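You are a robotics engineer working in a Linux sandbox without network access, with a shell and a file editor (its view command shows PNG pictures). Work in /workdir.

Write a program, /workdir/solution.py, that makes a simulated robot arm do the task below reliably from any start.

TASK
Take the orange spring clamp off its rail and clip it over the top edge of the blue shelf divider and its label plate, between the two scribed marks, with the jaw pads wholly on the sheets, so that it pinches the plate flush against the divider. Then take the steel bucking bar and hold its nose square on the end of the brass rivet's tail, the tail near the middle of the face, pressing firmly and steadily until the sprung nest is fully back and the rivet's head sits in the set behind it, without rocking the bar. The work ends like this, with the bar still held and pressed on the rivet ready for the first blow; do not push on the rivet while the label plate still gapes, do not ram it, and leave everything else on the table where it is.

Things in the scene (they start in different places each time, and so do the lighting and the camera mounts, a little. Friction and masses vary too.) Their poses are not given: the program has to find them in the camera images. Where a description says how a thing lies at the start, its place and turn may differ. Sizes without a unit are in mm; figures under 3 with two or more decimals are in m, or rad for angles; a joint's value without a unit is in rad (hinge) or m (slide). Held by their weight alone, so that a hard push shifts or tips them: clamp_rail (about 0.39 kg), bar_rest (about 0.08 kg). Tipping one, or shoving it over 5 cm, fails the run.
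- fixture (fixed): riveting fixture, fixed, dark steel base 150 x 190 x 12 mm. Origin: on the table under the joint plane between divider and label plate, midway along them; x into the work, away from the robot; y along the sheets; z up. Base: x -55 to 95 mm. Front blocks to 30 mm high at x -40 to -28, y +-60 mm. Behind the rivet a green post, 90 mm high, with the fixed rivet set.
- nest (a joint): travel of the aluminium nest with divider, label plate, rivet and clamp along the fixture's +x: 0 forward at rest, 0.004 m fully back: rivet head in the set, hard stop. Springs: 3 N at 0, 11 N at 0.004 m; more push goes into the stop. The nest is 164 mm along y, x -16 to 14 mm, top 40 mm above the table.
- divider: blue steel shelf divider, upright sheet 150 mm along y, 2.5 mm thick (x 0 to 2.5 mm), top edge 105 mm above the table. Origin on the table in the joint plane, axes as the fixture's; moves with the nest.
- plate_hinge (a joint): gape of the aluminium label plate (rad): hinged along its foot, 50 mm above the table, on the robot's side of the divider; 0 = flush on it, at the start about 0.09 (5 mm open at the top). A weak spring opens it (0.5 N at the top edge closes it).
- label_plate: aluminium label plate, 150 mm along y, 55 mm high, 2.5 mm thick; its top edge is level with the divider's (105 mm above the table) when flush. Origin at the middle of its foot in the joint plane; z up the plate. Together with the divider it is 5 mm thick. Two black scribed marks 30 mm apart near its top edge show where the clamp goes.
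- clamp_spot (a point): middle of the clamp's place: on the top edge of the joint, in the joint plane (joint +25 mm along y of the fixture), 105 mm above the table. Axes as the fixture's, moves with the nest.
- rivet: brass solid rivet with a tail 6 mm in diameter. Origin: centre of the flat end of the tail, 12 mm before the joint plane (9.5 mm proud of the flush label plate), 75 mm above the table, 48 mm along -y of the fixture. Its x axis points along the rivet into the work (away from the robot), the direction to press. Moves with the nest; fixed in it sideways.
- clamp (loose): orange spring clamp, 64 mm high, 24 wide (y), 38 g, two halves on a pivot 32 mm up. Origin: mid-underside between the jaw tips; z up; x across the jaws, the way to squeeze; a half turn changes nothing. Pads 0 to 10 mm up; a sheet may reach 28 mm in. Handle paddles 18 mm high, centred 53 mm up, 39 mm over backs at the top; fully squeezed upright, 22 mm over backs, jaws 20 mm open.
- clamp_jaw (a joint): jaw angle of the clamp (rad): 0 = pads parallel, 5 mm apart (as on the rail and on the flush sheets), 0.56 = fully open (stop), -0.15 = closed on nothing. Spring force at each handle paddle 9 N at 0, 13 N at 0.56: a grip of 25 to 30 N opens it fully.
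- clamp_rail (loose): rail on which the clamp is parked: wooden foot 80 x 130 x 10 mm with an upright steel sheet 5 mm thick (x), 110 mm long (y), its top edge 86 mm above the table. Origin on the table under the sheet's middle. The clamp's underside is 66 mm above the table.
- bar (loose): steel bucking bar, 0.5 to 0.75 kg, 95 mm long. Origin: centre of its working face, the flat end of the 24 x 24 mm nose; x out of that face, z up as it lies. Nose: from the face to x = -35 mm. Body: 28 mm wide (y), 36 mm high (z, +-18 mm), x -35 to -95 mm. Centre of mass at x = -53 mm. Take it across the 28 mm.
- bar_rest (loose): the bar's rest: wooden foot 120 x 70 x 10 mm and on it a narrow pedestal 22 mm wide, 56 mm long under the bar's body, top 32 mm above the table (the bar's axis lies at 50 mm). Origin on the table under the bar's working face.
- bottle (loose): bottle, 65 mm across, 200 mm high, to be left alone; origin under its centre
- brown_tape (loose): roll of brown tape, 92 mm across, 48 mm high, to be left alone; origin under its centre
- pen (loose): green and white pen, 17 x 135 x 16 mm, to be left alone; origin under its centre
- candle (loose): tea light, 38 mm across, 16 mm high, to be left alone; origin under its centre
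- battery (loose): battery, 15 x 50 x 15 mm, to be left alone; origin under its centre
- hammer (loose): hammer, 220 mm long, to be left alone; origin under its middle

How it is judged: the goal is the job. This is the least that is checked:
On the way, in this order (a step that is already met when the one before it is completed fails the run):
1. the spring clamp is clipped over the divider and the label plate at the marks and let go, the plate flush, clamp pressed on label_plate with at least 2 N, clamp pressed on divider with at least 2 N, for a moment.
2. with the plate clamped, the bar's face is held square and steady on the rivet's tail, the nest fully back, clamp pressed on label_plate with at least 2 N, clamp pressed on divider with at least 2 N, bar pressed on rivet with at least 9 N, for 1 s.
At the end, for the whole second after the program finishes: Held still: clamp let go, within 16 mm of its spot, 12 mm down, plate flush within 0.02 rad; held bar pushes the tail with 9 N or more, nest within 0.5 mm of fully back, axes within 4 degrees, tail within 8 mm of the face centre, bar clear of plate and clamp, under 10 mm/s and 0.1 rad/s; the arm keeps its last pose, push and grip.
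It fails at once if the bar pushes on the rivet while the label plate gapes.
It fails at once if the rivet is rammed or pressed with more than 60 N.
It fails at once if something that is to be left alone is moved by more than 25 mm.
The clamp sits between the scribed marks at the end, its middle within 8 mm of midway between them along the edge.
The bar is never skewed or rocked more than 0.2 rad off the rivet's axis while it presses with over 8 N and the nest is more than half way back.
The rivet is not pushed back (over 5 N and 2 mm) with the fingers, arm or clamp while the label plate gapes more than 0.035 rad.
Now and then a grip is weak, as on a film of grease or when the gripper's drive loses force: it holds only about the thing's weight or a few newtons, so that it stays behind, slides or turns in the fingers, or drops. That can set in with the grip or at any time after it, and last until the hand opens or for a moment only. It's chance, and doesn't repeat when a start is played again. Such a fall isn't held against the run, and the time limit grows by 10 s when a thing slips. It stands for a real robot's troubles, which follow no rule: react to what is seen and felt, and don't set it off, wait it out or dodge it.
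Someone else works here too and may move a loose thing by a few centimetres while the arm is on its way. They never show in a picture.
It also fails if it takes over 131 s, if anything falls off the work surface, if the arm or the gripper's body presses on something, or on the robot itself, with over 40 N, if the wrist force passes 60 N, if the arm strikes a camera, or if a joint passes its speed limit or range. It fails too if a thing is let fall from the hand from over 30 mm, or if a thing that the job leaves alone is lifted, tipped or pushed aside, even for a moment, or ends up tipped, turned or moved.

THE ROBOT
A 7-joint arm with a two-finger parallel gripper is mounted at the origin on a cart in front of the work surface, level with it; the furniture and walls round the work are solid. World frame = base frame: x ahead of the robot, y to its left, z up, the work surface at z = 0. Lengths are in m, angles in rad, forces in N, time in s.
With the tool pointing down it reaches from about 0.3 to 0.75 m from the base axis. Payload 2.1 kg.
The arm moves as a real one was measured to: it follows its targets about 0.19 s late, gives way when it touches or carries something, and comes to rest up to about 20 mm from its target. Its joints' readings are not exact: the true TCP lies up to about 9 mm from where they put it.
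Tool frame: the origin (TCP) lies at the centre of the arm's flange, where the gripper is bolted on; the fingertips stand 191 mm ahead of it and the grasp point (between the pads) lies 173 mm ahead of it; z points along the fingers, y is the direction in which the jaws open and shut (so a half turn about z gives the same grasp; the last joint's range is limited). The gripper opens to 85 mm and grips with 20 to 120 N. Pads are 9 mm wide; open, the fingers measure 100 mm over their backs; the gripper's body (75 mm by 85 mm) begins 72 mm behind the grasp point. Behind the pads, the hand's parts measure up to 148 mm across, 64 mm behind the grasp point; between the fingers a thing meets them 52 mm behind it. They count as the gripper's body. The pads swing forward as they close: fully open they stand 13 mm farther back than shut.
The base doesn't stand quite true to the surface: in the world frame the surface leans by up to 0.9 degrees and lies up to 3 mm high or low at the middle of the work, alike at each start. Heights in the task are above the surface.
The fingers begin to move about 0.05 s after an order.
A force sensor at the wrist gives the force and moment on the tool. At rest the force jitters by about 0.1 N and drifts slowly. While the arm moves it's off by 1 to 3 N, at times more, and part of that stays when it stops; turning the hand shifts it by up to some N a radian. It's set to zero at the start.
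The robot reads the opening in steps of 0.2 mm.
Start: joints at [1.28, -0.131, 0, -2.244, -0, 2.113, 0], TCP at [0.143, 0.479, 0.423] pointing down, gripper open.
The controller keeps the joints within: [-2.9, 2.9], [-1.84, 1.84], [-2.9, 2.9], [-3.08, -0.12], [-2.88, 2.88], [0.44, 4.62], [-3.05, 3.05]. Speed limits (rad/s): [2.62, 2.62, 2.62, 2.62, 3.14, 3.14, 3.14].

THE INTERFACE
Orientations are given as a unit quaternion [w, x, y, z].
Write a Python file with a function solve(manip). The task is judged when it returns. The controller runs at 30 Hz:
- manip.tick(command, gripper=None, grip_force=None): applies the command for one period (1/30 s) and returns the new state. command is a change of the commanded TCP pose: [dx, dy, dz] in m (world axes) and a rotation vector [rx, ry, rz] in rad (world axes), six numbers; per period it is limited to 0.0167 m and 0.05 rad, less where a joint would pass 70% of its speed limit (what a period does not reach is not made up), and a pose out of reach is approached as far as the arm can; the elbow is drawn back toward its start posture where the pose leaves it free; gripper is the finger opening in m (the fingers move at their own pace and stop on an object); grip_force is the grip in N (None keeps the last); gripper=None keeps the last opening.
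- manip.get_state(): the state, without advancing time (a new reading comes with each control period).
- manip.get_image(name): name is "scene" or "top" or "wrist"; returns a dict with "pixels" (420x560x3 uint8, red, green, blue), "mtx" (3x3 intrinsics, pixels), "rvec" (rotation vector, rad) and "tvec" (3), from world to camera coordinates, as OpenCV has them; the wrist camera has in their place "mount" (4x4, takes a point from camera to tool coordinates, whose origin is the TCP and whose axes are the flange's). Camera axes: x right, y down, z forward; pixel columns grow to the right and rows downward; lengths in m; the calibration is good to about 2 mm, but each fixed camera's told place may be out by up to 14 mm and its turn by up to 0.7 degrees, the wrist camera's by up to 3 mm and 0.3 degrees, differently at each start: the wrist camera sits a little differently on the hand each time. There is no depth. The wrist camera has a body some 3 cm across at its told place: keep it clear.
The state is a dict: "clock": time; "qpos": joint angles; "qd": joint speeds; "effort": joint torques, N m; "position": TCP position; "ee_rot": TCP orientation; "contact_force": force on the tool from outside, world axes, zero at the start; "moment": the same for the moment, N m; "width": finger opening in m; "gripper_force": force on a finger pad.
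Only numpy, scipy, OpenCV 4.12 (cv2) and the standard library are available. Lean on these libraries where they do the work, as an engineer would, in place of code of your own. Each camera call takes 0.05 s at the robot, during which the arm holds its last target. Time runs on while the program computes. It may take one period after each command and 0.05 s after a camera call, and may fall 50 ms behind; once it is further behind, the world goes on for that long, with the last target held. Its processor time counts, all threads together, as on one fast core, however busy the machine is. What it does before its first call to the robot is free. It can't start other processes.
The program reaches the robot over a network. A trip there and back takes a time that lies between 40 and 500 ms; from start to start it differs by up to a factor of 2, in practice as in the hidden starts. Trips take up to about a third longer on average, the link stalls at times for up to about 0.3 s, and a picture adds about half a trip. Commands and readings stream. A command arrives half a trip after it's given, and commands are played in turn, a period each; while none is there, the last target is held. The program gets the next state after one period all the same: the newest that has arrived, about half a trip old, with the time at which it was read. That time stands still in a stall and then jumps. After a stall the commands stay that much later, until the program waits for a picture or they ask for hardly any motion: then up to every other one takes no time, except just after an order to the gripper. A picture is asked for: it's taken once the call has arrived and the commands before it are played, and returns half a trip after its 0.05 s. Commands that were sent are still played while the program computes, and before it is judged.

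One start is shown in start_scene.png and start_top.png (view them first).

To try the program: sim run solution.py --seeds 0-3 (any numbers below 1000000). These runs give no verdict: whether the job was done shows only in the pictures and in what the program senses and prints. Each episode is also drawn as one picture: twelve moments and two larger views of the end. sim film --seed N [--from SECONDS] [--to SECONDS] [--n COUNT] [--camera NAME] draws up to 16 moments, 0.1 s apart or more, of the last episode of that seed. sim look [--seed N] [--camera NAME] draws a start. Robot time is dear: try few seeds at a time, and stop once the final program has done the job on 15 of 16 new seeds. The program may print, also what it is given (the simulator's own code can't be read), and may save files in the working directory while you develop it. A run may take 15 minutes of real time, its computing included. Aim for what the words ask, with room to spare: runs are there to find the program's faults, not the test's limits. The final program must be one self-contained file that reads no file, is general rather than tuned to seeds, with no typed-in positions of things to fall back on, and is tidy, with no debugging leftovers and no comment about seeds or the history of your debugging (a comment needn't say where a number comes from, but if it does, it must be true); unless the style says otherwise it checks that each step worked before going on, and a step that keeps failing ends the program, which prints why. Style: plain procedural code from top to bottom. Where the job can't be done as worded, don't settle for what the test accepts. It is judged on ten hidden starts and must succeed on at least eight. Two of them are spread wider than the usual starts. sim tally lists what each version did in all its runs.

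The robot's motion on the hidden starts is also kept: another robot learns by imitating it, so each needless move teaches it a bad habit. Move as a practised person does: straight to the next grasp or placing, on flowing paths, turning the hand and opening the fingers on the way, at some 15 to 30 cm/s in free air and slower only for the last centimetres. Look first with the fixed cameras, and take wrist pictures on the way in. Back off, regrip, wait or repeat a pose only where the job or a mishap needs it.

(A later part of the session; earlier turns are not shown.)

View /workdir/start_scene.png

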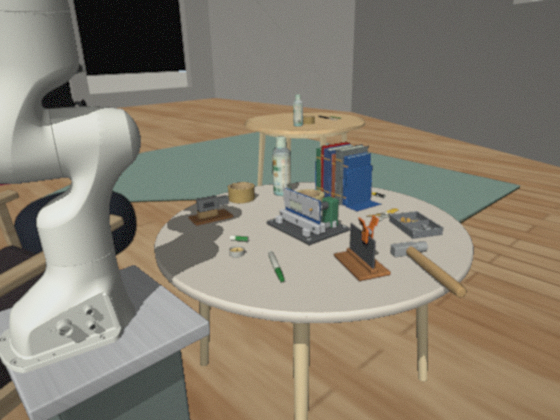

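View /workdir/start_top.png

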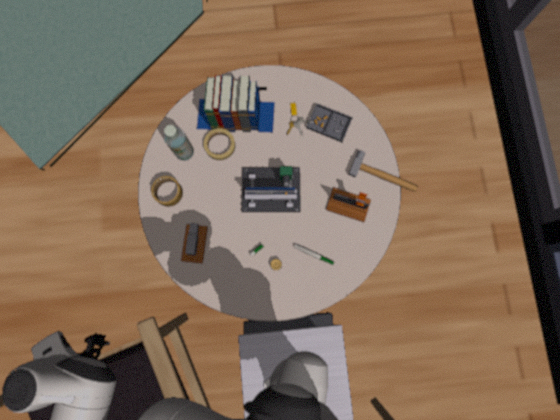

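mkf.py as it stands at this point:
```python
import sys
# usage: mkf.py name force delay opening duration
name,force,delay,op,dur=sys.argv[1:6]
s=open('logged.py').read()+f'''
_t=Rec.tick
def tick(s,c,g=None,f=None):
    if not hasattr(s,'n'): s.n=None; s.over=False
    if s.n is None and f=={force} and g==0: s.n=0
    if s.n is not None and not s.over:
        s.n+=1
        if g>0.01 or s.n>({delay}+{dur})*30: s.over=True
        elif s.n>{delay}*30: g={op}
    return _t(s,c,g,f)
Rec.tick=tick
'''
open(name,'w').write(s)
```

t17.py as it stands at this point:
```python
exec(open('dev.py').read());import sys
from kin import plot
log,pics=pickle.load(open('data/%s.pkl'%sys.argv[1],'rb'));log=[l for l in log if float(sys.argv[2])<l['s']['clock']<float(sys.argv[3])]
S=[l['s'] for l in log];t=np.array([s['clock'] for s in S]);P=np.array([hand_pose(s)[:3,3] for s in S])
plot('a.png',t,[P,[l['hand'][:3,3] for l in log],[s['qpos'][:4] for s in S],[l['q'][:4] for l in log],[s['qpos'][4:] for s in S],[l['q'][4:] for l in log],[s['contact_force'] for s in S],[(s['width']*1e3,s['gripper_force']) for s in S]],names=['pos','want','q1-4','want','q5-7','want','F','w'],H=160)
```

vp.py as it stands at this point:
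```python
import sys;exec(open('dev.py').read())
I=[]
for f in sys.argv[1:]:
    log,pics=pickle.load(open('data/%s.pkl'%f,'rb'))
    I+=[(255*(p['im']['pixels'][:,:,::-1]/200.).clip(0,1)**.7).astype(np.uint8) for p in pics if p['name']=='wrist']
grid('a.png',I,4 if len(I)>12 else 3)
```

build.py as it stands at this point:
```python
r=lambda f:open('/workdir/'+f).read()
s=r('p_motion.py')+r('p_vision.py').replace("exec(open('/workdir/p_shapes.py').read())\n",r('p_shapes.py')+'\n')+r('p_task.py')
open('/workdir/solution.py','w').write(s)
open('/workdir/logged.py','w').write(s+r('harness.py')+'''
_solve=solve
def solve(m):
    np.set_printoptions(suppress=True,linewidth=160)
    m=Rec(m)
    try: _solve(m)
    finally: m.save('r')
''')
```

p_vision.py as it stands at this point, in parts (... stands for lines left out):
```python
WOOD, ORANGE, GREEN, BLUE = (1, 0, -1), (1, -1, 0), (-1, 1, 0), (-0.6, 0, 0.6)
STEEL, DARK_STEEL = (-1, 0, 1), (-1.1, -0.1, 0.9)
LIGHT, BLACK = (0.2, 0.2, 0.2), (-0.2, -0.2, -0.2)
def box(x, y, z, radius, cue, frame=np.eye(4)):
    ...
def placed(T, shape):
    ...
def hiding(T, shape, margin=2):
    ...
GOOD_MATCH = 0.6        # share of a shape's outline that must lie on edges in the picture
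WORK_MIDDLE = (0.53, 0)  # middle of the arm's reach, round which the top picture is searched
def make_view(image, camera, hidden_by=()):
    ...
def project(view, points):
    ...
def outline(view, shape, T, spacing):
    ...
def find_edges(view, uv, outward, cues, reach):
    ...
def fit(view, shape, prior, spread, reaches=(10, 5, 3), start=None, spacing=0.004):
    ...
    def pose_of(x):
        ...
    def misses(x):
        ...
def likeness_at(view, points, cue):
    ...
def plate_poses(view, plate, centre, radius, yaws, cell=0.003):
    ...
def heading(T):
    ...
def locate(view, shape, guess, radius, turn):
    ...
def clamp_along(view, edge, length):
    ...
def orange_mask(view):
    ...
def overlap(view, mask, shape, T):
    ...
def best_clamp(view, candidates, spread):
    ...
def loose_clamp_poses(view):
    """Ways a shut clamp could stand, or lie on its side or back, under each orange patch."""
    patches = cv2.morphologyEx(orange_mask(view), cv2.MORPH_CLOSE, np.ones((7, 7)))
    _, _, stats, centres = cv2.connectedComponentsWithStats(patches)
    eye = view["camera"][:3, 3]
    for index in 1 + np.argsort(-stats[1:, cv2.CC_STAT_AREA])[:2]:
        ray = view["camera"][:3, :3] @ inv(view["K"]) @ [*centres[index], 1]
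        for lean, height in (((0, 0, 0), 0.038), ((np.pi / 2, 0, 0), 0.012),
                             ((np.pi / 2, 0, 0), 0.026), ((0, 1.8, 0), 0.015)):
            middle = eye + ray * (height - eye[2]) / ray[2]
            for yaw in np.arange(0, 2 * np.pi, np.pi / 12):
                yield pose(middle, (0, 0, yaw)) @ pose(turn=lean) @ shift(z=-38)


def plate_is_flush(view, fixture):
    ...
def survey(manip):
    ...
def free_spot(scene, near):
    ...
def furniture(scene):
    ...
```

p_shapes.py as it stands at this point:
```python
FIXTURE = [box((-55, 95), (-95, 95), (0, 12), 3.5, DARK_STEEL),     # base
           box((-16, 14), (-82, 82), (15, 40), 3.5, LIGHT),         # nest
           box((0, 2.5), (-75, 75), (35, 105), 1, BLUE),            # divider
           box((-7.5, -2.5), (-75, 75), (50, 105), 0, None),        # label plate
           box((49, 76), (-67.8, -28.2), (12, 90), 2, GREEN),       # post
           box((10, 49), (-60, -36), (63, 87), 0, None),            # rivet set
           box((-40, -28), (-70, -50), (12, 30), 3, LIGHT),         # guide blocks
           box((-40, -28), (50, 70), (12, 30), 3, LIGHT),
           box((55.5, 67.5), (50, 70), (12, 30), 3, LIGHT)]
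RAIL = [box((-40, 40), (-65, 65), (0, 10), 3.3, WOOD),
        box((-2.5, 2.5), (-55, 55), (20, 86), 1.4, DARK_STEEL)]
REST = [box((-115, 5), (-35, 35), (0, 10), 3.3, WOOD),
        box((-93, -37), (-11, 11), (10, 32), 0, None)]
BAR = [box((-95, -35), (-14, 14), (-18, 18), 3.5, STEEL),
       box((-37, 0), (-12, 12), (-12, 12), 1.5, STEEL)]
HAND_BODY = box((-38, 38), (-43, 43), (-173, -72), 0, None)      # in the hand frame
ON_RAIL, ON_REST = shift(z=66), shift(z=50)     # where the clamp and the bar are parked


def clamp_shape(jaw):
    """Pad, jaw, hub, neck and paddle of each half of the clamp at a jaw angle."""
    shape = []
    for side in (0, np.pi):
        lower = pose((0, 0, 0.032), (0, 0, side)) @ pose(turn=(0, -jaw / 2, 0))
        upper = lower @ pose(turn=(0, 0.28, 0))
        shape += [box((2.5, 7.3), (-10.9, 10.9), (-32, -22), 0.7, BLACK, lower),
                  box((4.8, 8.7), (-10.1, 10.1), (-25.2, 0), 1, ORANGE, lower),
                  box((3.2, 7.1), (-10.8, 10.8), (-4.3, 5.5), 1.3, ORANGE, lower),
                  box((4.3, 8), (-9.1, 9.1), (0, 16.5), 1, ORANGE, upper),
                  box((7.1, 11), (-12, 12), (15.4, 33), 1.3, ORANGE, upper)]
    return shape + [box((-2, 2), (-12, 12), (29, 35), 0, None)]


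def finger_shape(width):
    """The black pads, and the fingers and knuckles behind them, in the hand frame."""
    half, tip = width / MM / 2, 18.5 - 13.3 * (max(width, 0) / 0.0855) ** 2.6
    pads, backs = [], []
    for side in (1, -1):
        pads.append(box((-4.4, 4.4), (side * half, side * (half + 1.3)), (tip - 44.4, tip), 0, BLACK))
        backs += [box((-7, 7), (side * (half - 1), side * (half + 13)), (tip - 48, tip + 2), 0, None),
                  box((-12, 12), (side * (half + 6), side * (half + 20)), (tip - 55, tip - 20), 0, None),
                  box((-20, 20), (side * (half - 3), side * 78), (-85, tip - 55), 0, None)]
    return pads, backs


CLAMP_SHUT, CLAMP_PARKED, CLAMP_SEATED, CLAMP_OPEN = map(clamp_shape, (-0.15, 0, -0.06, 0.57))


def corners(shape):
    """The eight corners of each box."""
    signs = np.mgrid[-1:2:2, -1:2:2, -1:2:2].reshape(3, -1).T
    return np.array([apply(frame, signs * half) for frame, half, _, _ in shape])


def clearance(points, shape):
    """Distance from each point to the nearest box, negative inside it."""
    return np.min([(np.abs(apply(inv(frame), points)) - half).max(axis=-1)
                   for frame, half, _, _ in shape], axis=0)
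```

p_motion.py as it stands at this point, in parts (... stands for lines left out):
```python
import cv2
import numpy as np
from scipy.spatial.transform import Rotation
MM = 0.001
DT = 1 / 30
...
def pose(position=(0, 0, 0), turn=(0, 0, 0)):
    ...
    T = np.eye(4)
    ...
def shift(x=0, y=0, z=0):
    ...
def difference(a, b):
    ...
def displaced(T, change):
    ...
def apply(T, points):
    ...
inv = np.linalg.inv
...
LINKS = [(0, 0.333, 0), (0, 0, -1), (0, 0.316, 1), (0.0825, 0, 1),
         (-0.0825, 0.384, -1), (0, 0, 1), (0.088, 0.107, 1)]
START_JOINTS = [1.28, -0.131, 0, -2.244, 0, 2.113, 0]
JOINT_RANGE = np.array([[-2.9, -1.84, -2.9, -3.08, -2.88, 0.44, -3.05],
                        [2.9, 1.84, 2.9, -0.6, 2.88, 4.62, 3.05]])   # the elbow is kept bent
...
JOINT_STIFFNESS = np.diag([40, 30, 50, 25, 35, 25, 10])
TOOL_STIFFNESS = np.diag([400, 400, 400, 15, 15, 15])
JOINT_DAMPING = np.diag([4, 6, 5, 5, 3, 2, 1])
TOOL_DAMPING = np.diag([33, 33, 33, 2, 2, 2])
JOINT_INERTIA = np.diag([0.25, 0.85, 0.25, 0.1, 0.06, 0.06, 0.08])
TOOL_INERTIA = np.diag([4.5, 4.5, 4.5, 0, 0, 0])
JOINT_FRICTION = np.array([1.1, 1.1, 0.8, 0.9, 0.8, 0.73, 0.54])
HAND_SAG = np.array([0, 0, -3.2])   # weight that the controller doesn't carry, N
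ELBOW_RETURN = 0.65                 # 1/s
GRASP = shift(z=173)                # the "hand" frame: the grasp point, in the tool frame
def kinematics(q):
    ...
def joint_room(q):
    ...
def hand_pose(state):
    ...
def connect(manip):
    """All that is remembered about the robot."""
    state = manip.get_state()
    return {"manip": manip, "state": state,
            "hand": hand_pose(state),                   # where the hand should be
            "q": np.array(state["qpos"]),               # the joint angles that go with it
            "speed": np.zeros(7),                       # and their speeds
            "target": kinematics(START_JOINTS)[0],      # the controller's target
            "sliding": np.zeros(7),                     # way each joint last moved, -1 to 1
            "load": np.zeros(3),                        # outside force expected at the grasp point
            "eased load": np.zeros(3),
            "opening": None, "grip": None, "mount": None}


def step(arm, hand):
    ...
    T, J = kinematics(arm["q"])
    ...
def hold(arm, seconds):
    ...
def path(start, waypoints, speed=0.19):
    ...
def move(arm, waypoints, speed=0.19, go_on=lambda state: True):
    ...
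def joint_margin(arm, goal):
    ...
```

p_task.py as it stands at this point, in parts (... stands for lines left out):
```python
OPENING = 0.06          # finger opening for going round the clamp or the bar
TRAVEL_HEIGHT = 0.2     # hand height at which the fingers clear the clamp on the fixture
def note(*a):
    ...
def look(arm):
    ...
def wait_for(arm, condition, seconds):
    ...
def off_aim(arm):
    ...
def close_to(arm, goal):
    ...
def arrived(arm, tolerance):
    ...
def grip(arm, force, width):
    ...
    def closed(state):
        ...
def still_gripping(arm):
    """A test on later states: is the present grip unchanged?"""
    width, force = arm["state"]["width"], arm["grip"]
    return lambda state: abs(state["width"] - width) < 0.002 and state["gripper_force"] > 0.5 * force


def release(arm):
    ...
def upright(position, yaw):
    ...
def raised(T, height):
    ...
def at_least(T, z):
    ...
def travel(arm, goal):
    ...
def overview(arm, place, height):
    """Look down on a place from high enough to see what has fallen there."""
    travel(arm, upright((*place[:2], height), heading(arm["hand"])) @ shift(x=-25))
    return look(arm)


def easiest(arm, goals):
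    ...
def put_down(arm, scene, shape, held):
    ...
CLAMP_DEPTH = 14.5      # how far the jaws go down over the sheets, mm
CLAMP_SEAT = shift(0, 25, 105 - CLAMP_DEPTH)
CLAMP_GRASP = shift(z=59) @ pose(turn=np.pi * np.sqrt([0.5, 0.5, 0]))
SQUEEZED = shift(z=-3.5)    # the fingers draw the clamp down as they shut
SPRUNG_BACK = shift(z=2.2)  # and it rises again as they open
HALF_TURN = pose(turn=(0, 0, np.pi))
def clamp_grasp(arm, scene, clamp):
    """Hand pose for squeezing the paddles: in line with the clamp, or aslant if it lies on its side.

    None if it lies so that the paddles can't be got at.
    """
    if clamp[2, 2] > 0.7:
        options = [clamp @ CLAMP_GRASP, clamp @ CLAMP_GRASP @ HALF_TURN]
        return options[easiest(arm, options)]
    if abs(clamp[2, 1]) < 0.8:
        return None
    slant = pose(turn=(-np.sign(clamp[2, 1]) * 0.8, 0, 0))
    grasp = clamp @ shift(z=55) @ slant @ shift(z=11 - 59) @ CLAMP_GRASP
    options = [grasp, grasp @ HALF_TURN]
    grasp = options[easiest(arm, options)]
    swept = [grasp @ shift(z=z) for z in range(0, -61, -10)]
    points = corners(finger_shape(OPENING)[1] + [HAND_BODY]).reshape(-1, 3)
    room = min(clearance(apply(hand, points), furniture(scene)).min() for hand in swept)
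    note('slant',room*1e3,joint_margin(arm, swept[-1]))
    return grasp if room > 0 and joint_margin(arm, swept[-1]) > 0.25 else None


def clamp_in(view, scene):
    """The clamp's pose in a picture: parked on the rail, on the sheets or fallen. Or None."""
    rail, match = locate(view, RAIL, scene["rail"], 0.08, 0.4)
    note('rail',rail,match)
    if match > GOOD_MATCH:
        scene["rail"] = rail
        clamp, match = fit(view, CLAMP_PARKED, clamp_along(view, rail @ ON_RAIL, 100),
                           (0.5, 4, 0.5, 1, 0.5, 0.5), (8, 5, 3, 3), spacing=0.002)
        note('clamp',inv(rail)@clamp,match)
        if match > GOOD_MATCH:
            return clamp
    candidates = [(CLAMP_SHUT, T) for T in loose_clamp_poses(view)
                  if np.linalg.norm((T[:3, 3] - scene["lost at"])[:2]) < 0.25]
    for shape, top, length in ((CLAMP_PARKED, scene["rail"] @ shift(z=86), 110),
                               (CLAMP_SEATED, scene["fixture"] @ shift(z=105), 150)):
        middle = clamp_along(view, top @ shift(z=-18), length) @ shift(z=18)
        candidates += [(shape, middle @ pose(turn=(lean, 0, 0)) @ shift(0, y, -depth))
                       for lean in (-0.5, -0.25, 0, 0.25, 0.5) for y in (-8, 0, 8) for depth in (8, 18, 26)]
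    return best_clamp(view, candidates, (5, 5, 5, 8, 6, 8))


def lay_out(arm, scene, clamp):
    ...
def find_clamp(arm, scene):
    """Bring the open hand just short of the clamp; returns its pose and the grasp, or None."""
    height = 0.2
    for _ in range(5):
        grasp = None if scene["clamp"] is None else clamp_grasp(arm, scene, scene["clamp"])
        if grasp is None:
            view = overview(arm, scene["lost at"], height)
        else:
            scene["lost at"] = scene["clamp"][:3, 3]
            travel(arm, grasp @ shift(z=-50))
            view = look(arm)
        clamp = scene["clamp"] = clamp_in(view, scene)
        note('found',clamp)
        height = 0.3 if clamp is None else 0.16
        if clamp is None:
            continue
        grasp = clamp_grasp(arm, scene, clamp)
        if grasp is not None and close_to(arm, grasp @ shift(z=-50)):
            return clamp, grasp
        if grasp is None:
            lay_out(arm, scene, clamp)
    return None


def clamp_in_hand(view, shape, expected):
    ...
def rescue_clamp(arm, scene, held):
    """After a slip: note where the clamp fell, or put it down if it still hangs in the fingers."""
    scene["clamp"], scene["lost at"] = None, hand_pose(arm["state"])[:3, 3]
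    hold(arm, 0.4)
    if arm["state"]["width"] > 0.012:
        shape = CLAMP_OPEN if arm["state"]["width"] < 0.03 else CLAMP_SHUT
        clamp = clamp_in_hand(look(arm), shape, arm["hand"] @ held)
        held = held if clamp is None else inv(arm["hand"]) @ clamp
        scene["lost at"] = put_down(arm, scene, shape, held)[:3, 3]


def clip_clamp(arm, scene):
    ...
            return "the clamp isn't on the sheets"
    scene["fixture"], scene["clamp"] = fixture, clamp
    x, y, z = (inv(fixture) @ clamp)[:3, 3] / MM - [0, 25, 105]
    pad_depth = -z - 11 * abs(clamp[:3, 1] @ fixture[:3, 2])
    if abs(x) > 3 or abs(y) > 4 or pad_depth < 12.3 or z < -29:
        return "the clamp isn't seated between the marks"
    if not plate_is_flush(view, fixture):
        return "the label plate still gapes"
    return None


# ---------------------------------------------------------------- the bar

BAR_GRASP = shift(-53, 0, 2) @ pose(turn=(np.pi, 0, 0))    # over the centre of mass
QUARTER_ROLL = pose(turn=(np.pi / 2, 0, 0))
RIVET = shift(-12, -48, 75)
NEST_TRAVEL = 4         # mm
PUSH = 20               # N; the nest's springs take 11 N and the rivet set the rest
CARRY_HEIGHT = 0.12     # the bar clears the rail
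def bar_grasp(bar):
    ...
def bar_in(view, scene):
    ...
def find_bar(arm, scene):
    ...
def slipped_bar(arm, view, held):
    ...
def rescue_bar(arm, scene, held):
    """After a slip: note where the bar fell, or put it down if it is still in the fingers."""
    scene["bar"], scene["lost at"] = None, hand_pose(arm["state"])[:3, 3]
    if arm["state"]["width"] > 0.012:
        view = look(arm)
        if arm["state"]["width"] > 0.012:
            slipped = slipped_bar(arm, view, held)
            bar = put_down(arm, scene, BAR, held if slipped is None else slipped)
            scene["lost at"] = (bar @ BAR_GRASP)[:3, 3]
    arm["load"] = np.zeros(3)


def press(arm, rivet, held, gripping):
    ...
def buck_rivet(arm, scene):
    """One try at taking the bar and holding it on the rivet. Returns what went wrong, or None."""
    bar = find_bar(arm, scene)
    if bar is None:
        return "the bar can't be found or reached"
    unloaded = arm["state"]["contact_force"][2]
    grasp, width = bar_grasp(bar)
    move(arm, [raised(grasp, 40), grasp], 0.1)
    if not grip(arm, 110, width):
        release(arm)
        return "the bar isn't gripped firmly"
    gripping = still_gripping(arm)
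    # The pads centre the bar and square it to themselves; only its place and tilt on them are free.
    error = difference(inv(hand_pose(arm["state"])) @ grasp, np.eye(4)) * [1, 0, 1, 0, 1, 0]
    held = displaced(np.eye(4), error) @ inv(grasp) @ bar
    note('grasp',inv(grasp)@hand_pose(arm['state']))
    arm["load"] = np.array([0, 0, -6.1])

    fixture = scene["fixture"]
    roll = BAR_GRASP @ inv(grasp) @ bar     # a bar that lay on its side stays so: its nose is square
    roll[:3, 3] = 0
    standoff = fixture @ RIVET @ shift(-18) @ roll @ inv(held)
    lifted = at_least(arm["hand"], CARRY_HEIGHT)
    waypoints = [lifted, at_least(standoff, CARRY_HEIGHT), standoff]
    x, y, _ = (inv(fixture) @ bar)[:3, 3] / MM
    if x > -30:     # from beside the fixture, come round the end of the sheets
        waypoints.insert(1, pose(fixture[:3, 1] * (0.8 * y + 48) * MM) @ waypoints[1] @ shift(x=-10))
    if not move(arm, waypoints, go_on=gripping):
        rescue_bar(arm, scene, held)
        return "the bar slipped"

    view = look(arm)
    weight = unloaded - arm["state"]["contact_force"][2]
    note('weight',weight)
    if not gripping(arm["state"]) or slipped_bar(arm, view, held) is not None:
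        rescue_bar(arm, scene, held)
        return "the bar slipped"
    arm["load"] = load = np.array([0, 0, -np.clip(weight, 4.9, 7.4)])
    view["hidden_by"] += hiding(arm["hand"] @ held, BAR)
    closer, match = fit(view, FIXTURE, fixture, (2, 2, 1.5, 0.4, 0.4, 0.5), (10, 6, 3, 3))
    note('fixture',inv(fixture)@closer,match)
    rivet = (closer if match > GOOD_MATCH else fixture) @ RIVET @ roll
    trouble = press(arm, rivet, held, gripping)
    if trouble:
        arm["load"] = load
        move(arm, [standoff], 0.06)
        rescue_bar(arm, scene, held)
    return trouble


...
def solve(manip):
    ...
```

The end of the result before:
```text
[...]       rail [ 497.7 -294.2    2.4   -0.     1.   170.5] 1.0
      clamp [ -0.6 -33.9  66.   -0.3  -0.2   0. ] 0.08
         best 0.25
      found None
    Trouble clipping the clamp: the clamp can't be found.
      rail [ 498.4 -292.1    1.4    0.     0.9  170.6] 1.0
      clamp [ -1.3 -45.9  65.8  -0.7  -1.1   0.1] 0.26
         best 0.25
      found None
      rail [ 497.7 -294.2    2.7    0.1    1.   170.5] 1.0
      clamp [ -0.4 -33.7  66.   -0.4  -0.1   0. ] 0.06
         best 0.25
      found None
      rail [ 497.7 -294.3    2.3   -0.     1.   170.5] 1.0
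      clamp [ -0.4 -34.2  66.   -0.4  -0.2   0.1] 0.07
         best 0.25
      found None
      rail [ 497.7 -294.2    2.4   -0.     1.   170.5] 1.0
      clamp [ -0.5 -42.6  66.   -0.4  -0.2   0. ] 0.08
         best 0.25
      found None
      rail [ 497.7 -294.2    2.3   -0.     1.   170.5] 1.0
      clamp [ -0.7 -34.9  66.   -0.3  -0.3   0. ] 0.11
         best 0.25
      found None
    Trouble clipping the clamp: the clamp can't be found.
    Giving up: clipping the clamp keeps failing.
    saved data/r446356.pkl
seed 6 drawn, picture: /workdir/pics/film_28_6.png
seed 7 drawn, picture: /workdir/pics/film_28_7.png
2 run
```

```bash
cd /workdir; cat > vp.py <<'E'
import sys;exec(open('dev.py').read())
I=[]
for f in sys.argv[1:]:
    f,ids=f.split(':');log,pics=pickle.load(open('data/%s.pkl'%f,'rb'))
    I+=[(255*(pics[int(i)]['im']['pixels'][:,:,::-1]/200.).clip(0,1)**.7).astype(np.uint8) for i in ids.split(',')]
grid('a.png',I,min(3,len(I)))
E
python3 vp.py r399636:2,3,4 r446356:1,2,3
```

View /workdir/a.png

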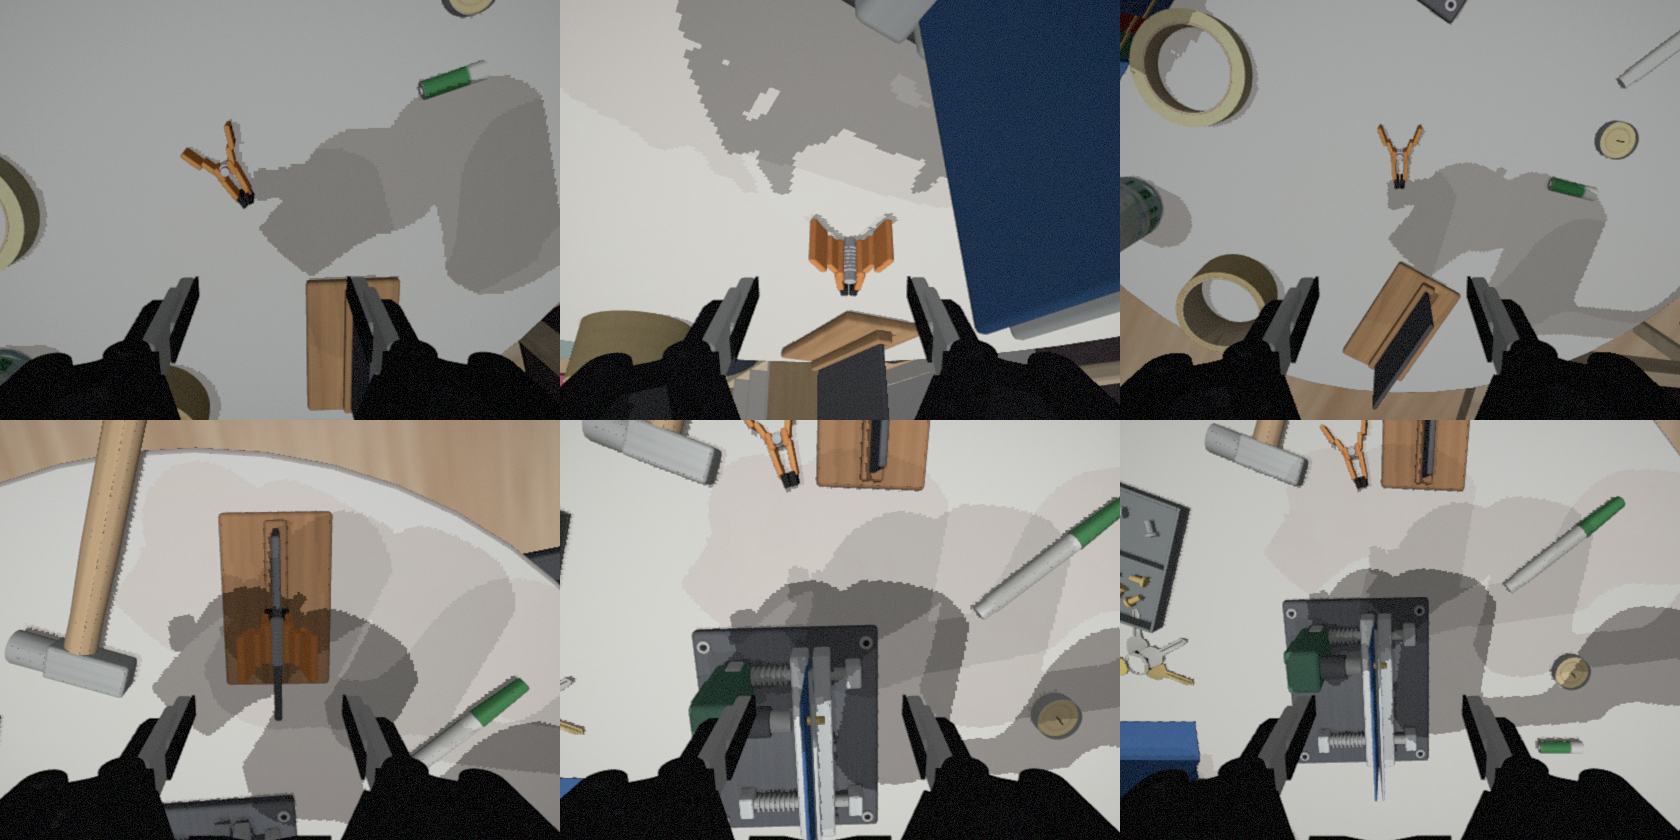

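```bash
cd /workdir; cat > t18.py <<'E'
exec(open('dev.py').read());exec(open('p_task.py').read());I=[]
log,pics,V,H,sc=load('r399636')
v=V[2];m=orange_mask(v);a=np.uint8(v['pixels'][:,:,::-1]).copy(); a[m>0]=(255,0,255)
T0=pose((.5467,.1676,.0144))@pose(turn=Rotation.from_euler('xyz',[90,0,30.5],degrees=True).as_rotvec())
T,q=fit(v,CLAMP_SHUT,T0,(5,5,5,8,6,8),(14,10,7,5,3,3),spacing=.002);print(show(T),q,overlap(v,m,CLAMP_SHUT,T))
for o,T1 in sorted([(overlap(v,m,CLAMP_SHUT,T),T) for T in loose_clamp_poses(v)],key=lambda x:-x[0])[:8]: print(o,show(T1))
grid('a.png',[a,draw(v,[(CLAMP_SHUT,T0)],1),draw(v,[(CLAMP_SHUT,T)],4,(220,190,140,105))],3)
E
python3 t18.py
```

View /workdir/a.png

```text
[539.25 164.56   9.2   85.62   0.43  30.92] 0.9921875 0.7540764501470195
0.42658799028115235 [532.34 119.71  26.    90.     0.    60.  ]
0.4178631051752921 [584.31 150.48  26.    90.     0.     0.  ]
0.4156255826962521 [512.61 132.23  12.    90.     0.    75.  ]
0.41539065567334116 [571.1  173.85  12.    90.     0.     0.  ]
0.41128526645768027 [528.54 110.54  26.    90.     0.    75.  ]
0.4065514469453376 [516.4  141.39  12.    90.     0.    60.  ]
0.3908086925543285 [580.93 172.55  12.    90.     0.   -15.  ]
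0.38687672567809 [576.18 149.26  12.    90.     0.   -45.  ]
```

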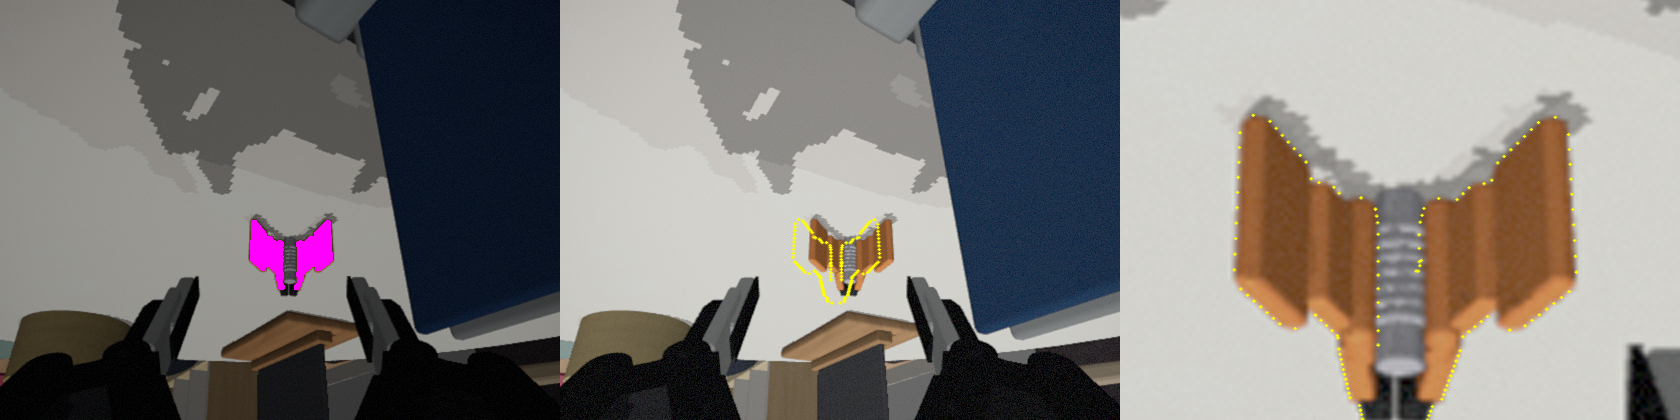

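```bash
cd /workdir; python3 - <<'E'
s=open('p_vision.py').read()
s=s.replace("np.ones((7, 7))","np.ones((19, 19))")
open('p_vision.py','w').write(s)
s=open('p_shapes.py').read()
s=s.replace('''HAND_BODY = box((-38, 38), (-43, 43), (-173, -72), 0, None)      # in the hand frame
''','''HAND_BODY = [box((-38, 38), (-43, 43), (-173, -72), 0, None),       # in the hand frame
             box((-101, -61), (-23, 18), (-172, -132), 0, None)]    # camera
''')
open('p_shapes.py','w').write(s)
s=open('p_motion.py').read()
s=s.replace('''"opening": None, "grip": None, "mount": None}''','''"opening": None, "grip": None,
            "last firm": None,                          # where a grip was last felt to be sound
            "mount": None}                              # the wrist camera in the hand frame''')
open('p_motion.py','w').write(s)
s=open('p_task.py').read()
s=s.replace('''    return lambda state: abs(state["width"] - width) < 0.002 and state["gripper_force"] > 0.5 * force
''','''
    def gripping(state):
        firm = abs(state["width"] - width) < 0.002 and state["gripper_force"] > 0.5 * force
        if firm:
            arm["last firm"] = hand_pose(state)[:3, 3]
        return firm

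    gripping(arm["state"])
    return gripping
''')
s=s.replace('''None, hand_pose(arm["state"])[:3, 3]''','''None, arm["last firm"]''')
s=s.replace("@ shift(x=-25))","@ shift(x=25))")
a=s.index("    options = [grasp, grasp @ HALF_TURN]\n    grasp = options");b=s.index("def clamp_in(")
s=s[:a]+'''    points = corners(finger_shape(OPENING)[1] + HAND_BODY).reshape(-1, 3)
    for option in sorted((grasp, grasp @ HALF_TURN), key=lambda hand: hand[2, 0]):   # camera on top first
        swept = [option @ shift(z=z) for z in range(0, -61, -10)]
        room = min(clearance(apply(hand, points), furniture(scene)).min() for hand in swept)
        note('slant',room*1e3,joint_margin(arm, swept[-1]))
        if room > 0.005 and joint_margin(arm, swept[-1]) > 0.25:
            return option
    return None


'''+s[b:]
s=s.replace('''np.linalg.norm((T[:3, 3] - scene["lost at"])[:2]) < 0.25]''','''0.28 < np.linalg.norm(T[:2, 3]) < 0.78]
    if scene["clamp"] is not None:
        candidates += [(CLAMP_SHUT, scene["clamp"] @ shift(x, 0, z)) for x in (-7, 0, 7) for z in (-7, 0, 7)]''')
s=s.replace("height = 0.3 if clamp is None else 0.16","height = 0.33 if clamp is None else 0.16")
s=s.replace('''        return "the label plate still gapes"
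''','''        return "the label plate still gapes"
    if arm["hand"][2, 2] > -0.95:   # the bar is pressed with the hand upright: measure it that way
        seen, match = locate(overview(arm, fixture[:3, 3], 0.22), FIXTURE, fixture, 0.03, 0.06)
        note('fixture',inv(fixture)@seen,match)
        scene["fixture"] = seen if match > GOOD_MATCH else fixture
''')
s=s.replace("(2, 2, 1.5, 0.4, 0.4, 0.5), (10, 6, 3, 3))","(3, 3, 1.5, 0.4, 0.4, 0.5), (14, 8, 5, 3, 3))")
open('p_task.py','w').write(s)
E
python3 build.py; python3 mkf.py f1.py 50 1.9 0.05 0.4; sim run f1.py --seeds 6,7 | grep -v -e '  rail' -e '  clamp \['
```

```text
seed 6: ran (117.62 s, 4.82 s of it while the program computed)
  peaks (forces smoothed over 0.04 s; joint_speed as a share of its limit): {'wrist_N': 22.34, 'joint_speed': 0.69}
  printed:
      mount [-1.3 -0.4 -1.9 -0.   0.  -0. ] 1.0
      found [ 463.7  325.5   69.8   -0.4    1.3 -179.6]
      grip 1.0 19.18 52.64 1.03 5.75
      grasp [ 0.7  0.7  0.4 -0.2  0.2  0.1]
    Trouble clipping the clamp: the clamp slipped.
         best 0.25
      found None
         best 0.48
      found [556.7 180.9  23.4 163.7  82.8 129.5]
      grip 1.0 23.4 29.34 1.27 16.88
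         best 0.45
      found [612.  153.7  -5.2  -2.1  10.7 108.7]
         best 0.42
      found [597.  194.3  12.2  98.7  26.3  33.9]
      slant 33.54 -2.28
      slant 8.17 -2.02
      grip 1.0 23.56 29.29 2.04 33.97
         best 0.61
      found [ 600.3  191.1   19.4 -178.2   60.6  119.3]
      grip 1.0 23.25 29.34 2.57 39.31
    Trouble clipping the clamp: the clamp can't be found.
         best 0.58
      found [612.9 189.5  25.  162.1  62.6  99.2]
      grip 1.0 23.71 29.35 3.47 50.71
         best 0.43
      found [619.7 177.4  22.4 167.9  62.4  96.3]
      grip 1.0 23.4 29.12 5.29 61.93
         best 0.44
      found [630.2 166.5  12.2  85.3  -2.   29.9]
      slant 7.29 0.5
      slant 7.29 0.5
         best 0.51
      found [626.4 164.4  10.5  85.4  -2.6  29.7]
      slant 3.5 0.54
      slant 3.5 -0.8
      grip 1.0 17.67 28.56 1.58 78.97
         best 0.52
      found [609.7 167.6  13.4  86.1  -3.    9.4]
      slant 15.15 1.16
    Trouble clipping the clamp: the clamp can't be found.
      slant 15.15 1.16
         best 0.51
      found [606.7 168.9  13.   87.   -2.4   9.2]
      slant 16.55 1.16
      grip 1.0 18.88 52.01 4.38 89.99
      grasp [-3.5 -2.5  0.5  0.3 -0.2  0.1]
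      held [ 0.3  4.8 -1.4 -2.3  2.1 -0.2] 0.82
      fixture [630.5 -87.7   5.4  -0.6  -0.5  -2.1] 0.85
      arrived [ 0.3  2.8 -3.6  1.2 -0.1 -0.2] 96.89
      fixture [630.  -87.2   4.5  -0.4  -0.4  -2.1] 0.69
      placed [ 0.9 -3.4 -1.   1.7  2.   0.2] 0.94
      brass 0.85 0.83 7.75
      fixture [-2.9 -3.7 -2.4  0.2  0.4  0. ] 0.85
      rest [ 515.3 -276.5   -0.2   -0.9   -0.8   15.3] 0.85
      bar [-2.   0.7 49.9  0.7  0.8  0.5] 0.81
      found [ 512.3 -275.7   49.7   -0.2    0.    15.8]
      grip 1.0 24.92 111.83 1.58 107.98
      grasp [-0.6  1.4  0.2 -0.6 -0.4  0.2]
      weight 5.03
      held [ 1.3 -0.1 -0.1  0.2 -0.2 -0. ] 0.82
      fixture [-0.1  4.5  0.7 -0.   0.   0.2] 1.0
      held [ 1.1  0.  -0.1  0.1 -0.2  0. ] 0.74
      end 116.02 [ 4.1 -0.1 -0.9 -0.4  0.3 -0.2] [-22.17   0.4    0.7 ]
    The clamp is on and the bar is pressed on the rivet.
    saved data/r399853.pkl
seed 7: ran (72.65 s, 2.44 s of it while the program computed)
  peaks (forces smoothed over 0.04 s; joint_speed as a share of its limit): {'wrist_N': 21.97, 'joint_speed': 0.43}
  printed:
      mount [-1.2  1.3 -0.5  0.   0.  -0. ] 1.0
      found [ 493.  -290.9   64.8    0.5    0.5  170.8]
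      grip 1.0 19.18 52.03 1.38 8.23
      grasp [-0.2  0.1  1.4 -0.   0.   0.1]
    Trouble clipping the clamp: the clamp slipped.
         best 0.62
      found [ 562.6 -234.7   12.8   86.9    1.1    7.1]
      slant -2.38 -0.37
      slant -2.38 -0.07
      grip 1.0 15.7 32.41 2.91 15.82
         best 0.65
      found [ 395.7 -216.7    9.2   85.8    0.6  -30. ]
      slant 34.22 0.63
      slant 34.22 0.63
         best 0.7
      found [ 389.4 -214.4    5.2   85.9    0.8  -30.1]
      slant 34.63 0.83
      grip 1.0 18.57 51.31 2.7 30.61
      grasp [ 0.3 -2.5  1.1  0.2  0.8 -0.1]
      held [ 1.9  5.3 -1.4 -1.8  0.6 -0. ] 0.73
      fixture [584.2 -33.2   4.1  -0.5  -0.7  -5.9] 0.81
      arrived [ 2.1 -1.3  0.7 -0.5 -0.4  0.5] 37.02
      fixture [583.3 -32.8   4.2  -0.2  -0.3  -5.9] 0.69
      placed [ 0.5 -2.4 -0.6  1.6  0.5  0.1] 0.96
      brass 0.74 0.82 6.25
    Trouble clipping the clamp: the label plate still gapes.
         best 0.8
      found [583.9 -12.4  91.1   1.9  -0.1  -5.9]
      grip 1.0 19.03 52.85 1.32 44.21
      grasp [ 0.7 -1.   0.4  0.3  0.1 -0. ]
      held [-1.3  2.7 -0.3 -0.4  2.   0.2] 0.95
      fixture [582.4 -34.9   1.9  -0.3  -1.   -5.7] 0.84
      arrived [ 0.7 -0.6 -0.3 -0.1 -0.2  0.1] 47.54
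      fixture [582.4 -33.2   2.2  -0.4  -1.   -5.6] 0.76
      placed [ 1.  -4.1 -0.8  0.3  1.  -0.1] 0.99
    Trouble clipping the clamp: the clamp isn't seated between the marks.
         best 0.79
      found [583.8 -13.7  91.1  -0.4   0.2  -5.9]
      grip 1.0 19.03 52.81 1.22 52.62
      grasp [-0.1 -1.1  0.6  0.3  0.1 -0. ]
      held [-1.1  2.9 -0.3 -0.3  1.9  0.2] 0.94
      fixture [582.4 -35.4   2.7  -0.3  -0.9  -5.8] 0.86
      arrived [ 0.6  0.3 -0.6  0.  -0.2  0.1] 55.81
      fixture [582.4 -33.2   2.2  -0.4  -0.9  -5.6] 0.79
      placed [ 1.  -3.6 -0.4  0.4  1.  -0.1] 0.99
      brass 1.0 0.76 10.0
      rest [523.1 323.5   4.   -0.7  -0.1  -7.9] 0.9
      bar [ 1.3 -0.6 50.   0.3 -0.9 -0.7] 0.92
      found [524.3 323.3  54.   -0.4  -1.   -8.6]
      grip 1.0 24.92 111.36 2.27 62.78
      grasp [ 1.8 -1.1 -0.8  0.2  0.5 -0. ]
      weight 6.2
      held [-0.7 -0.1  0.2  0.1  0.4 -0. ] 0.73
      fixture [-2.3  3.4  0.3  0.   0.   0.1] 1.0
      held [-0.9 -0.   0.   0.1  0.3  0. ] 0.57
      end 71.11 [ 6.8  0.2  1.2 -0.1 -0.5  0. ] [-21.09   0.36   1.21]
    The clamp is on and the bar is pressed on the rivet.
    saved data/r446466.pkl
seed 6 drawn, picture: /workdir/pics/film_30_6.png
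seed 7 drawn, picture: /workdir/pics/film_30_7.png
2 run
```

```bash
cd /workdir; python3 vp.py r399853:2,3,4,5,6,7; sim film --seed 6 --from 19.5 --to 23.5 --n 12; cp a.png b.png; python3 t17.py r399853 14 42
```

View /workdir/b.png

View /workdir/a.png

```bash
cd /workdir; sim film --seed 6 --from 20 --to 23.3 --n 12 --camera wrist
```

```text
picture: /workdir/pics/part_1_6.png
```

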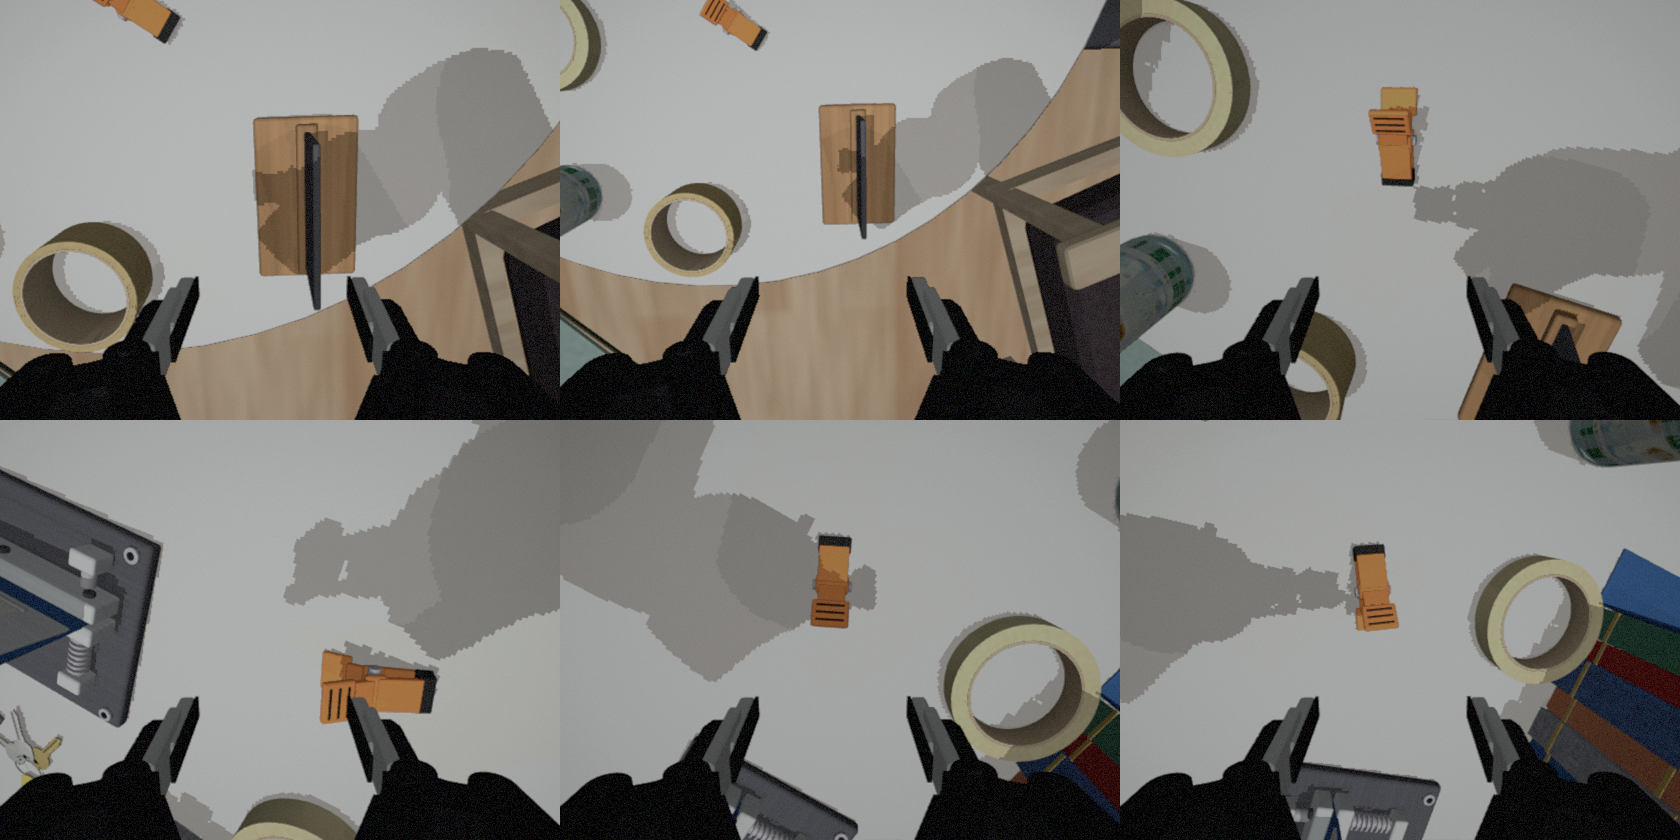

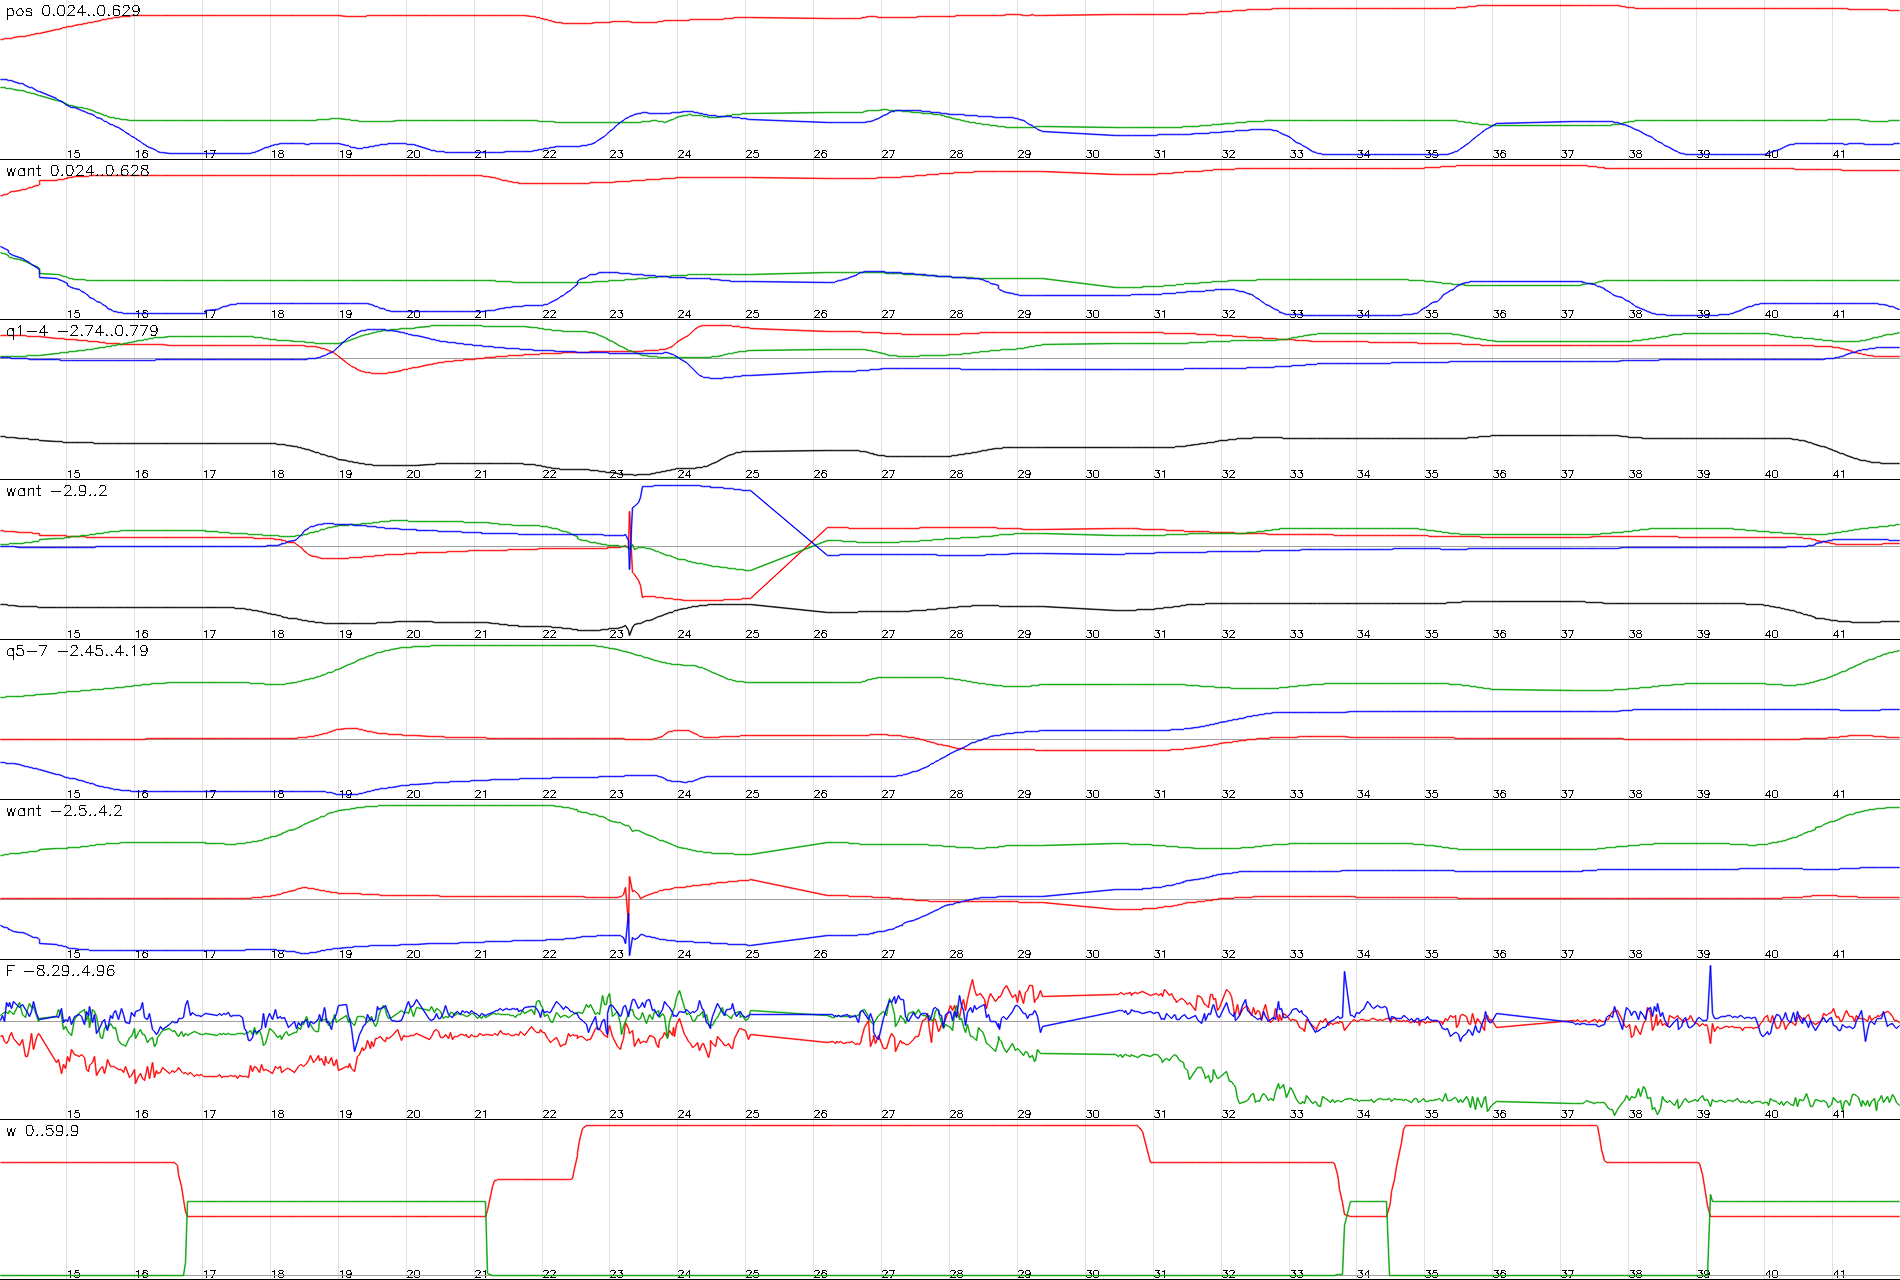

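```text
picture: /workdir/pics/part_2_6.png
```

View /workdir/pics/part_2_6.png

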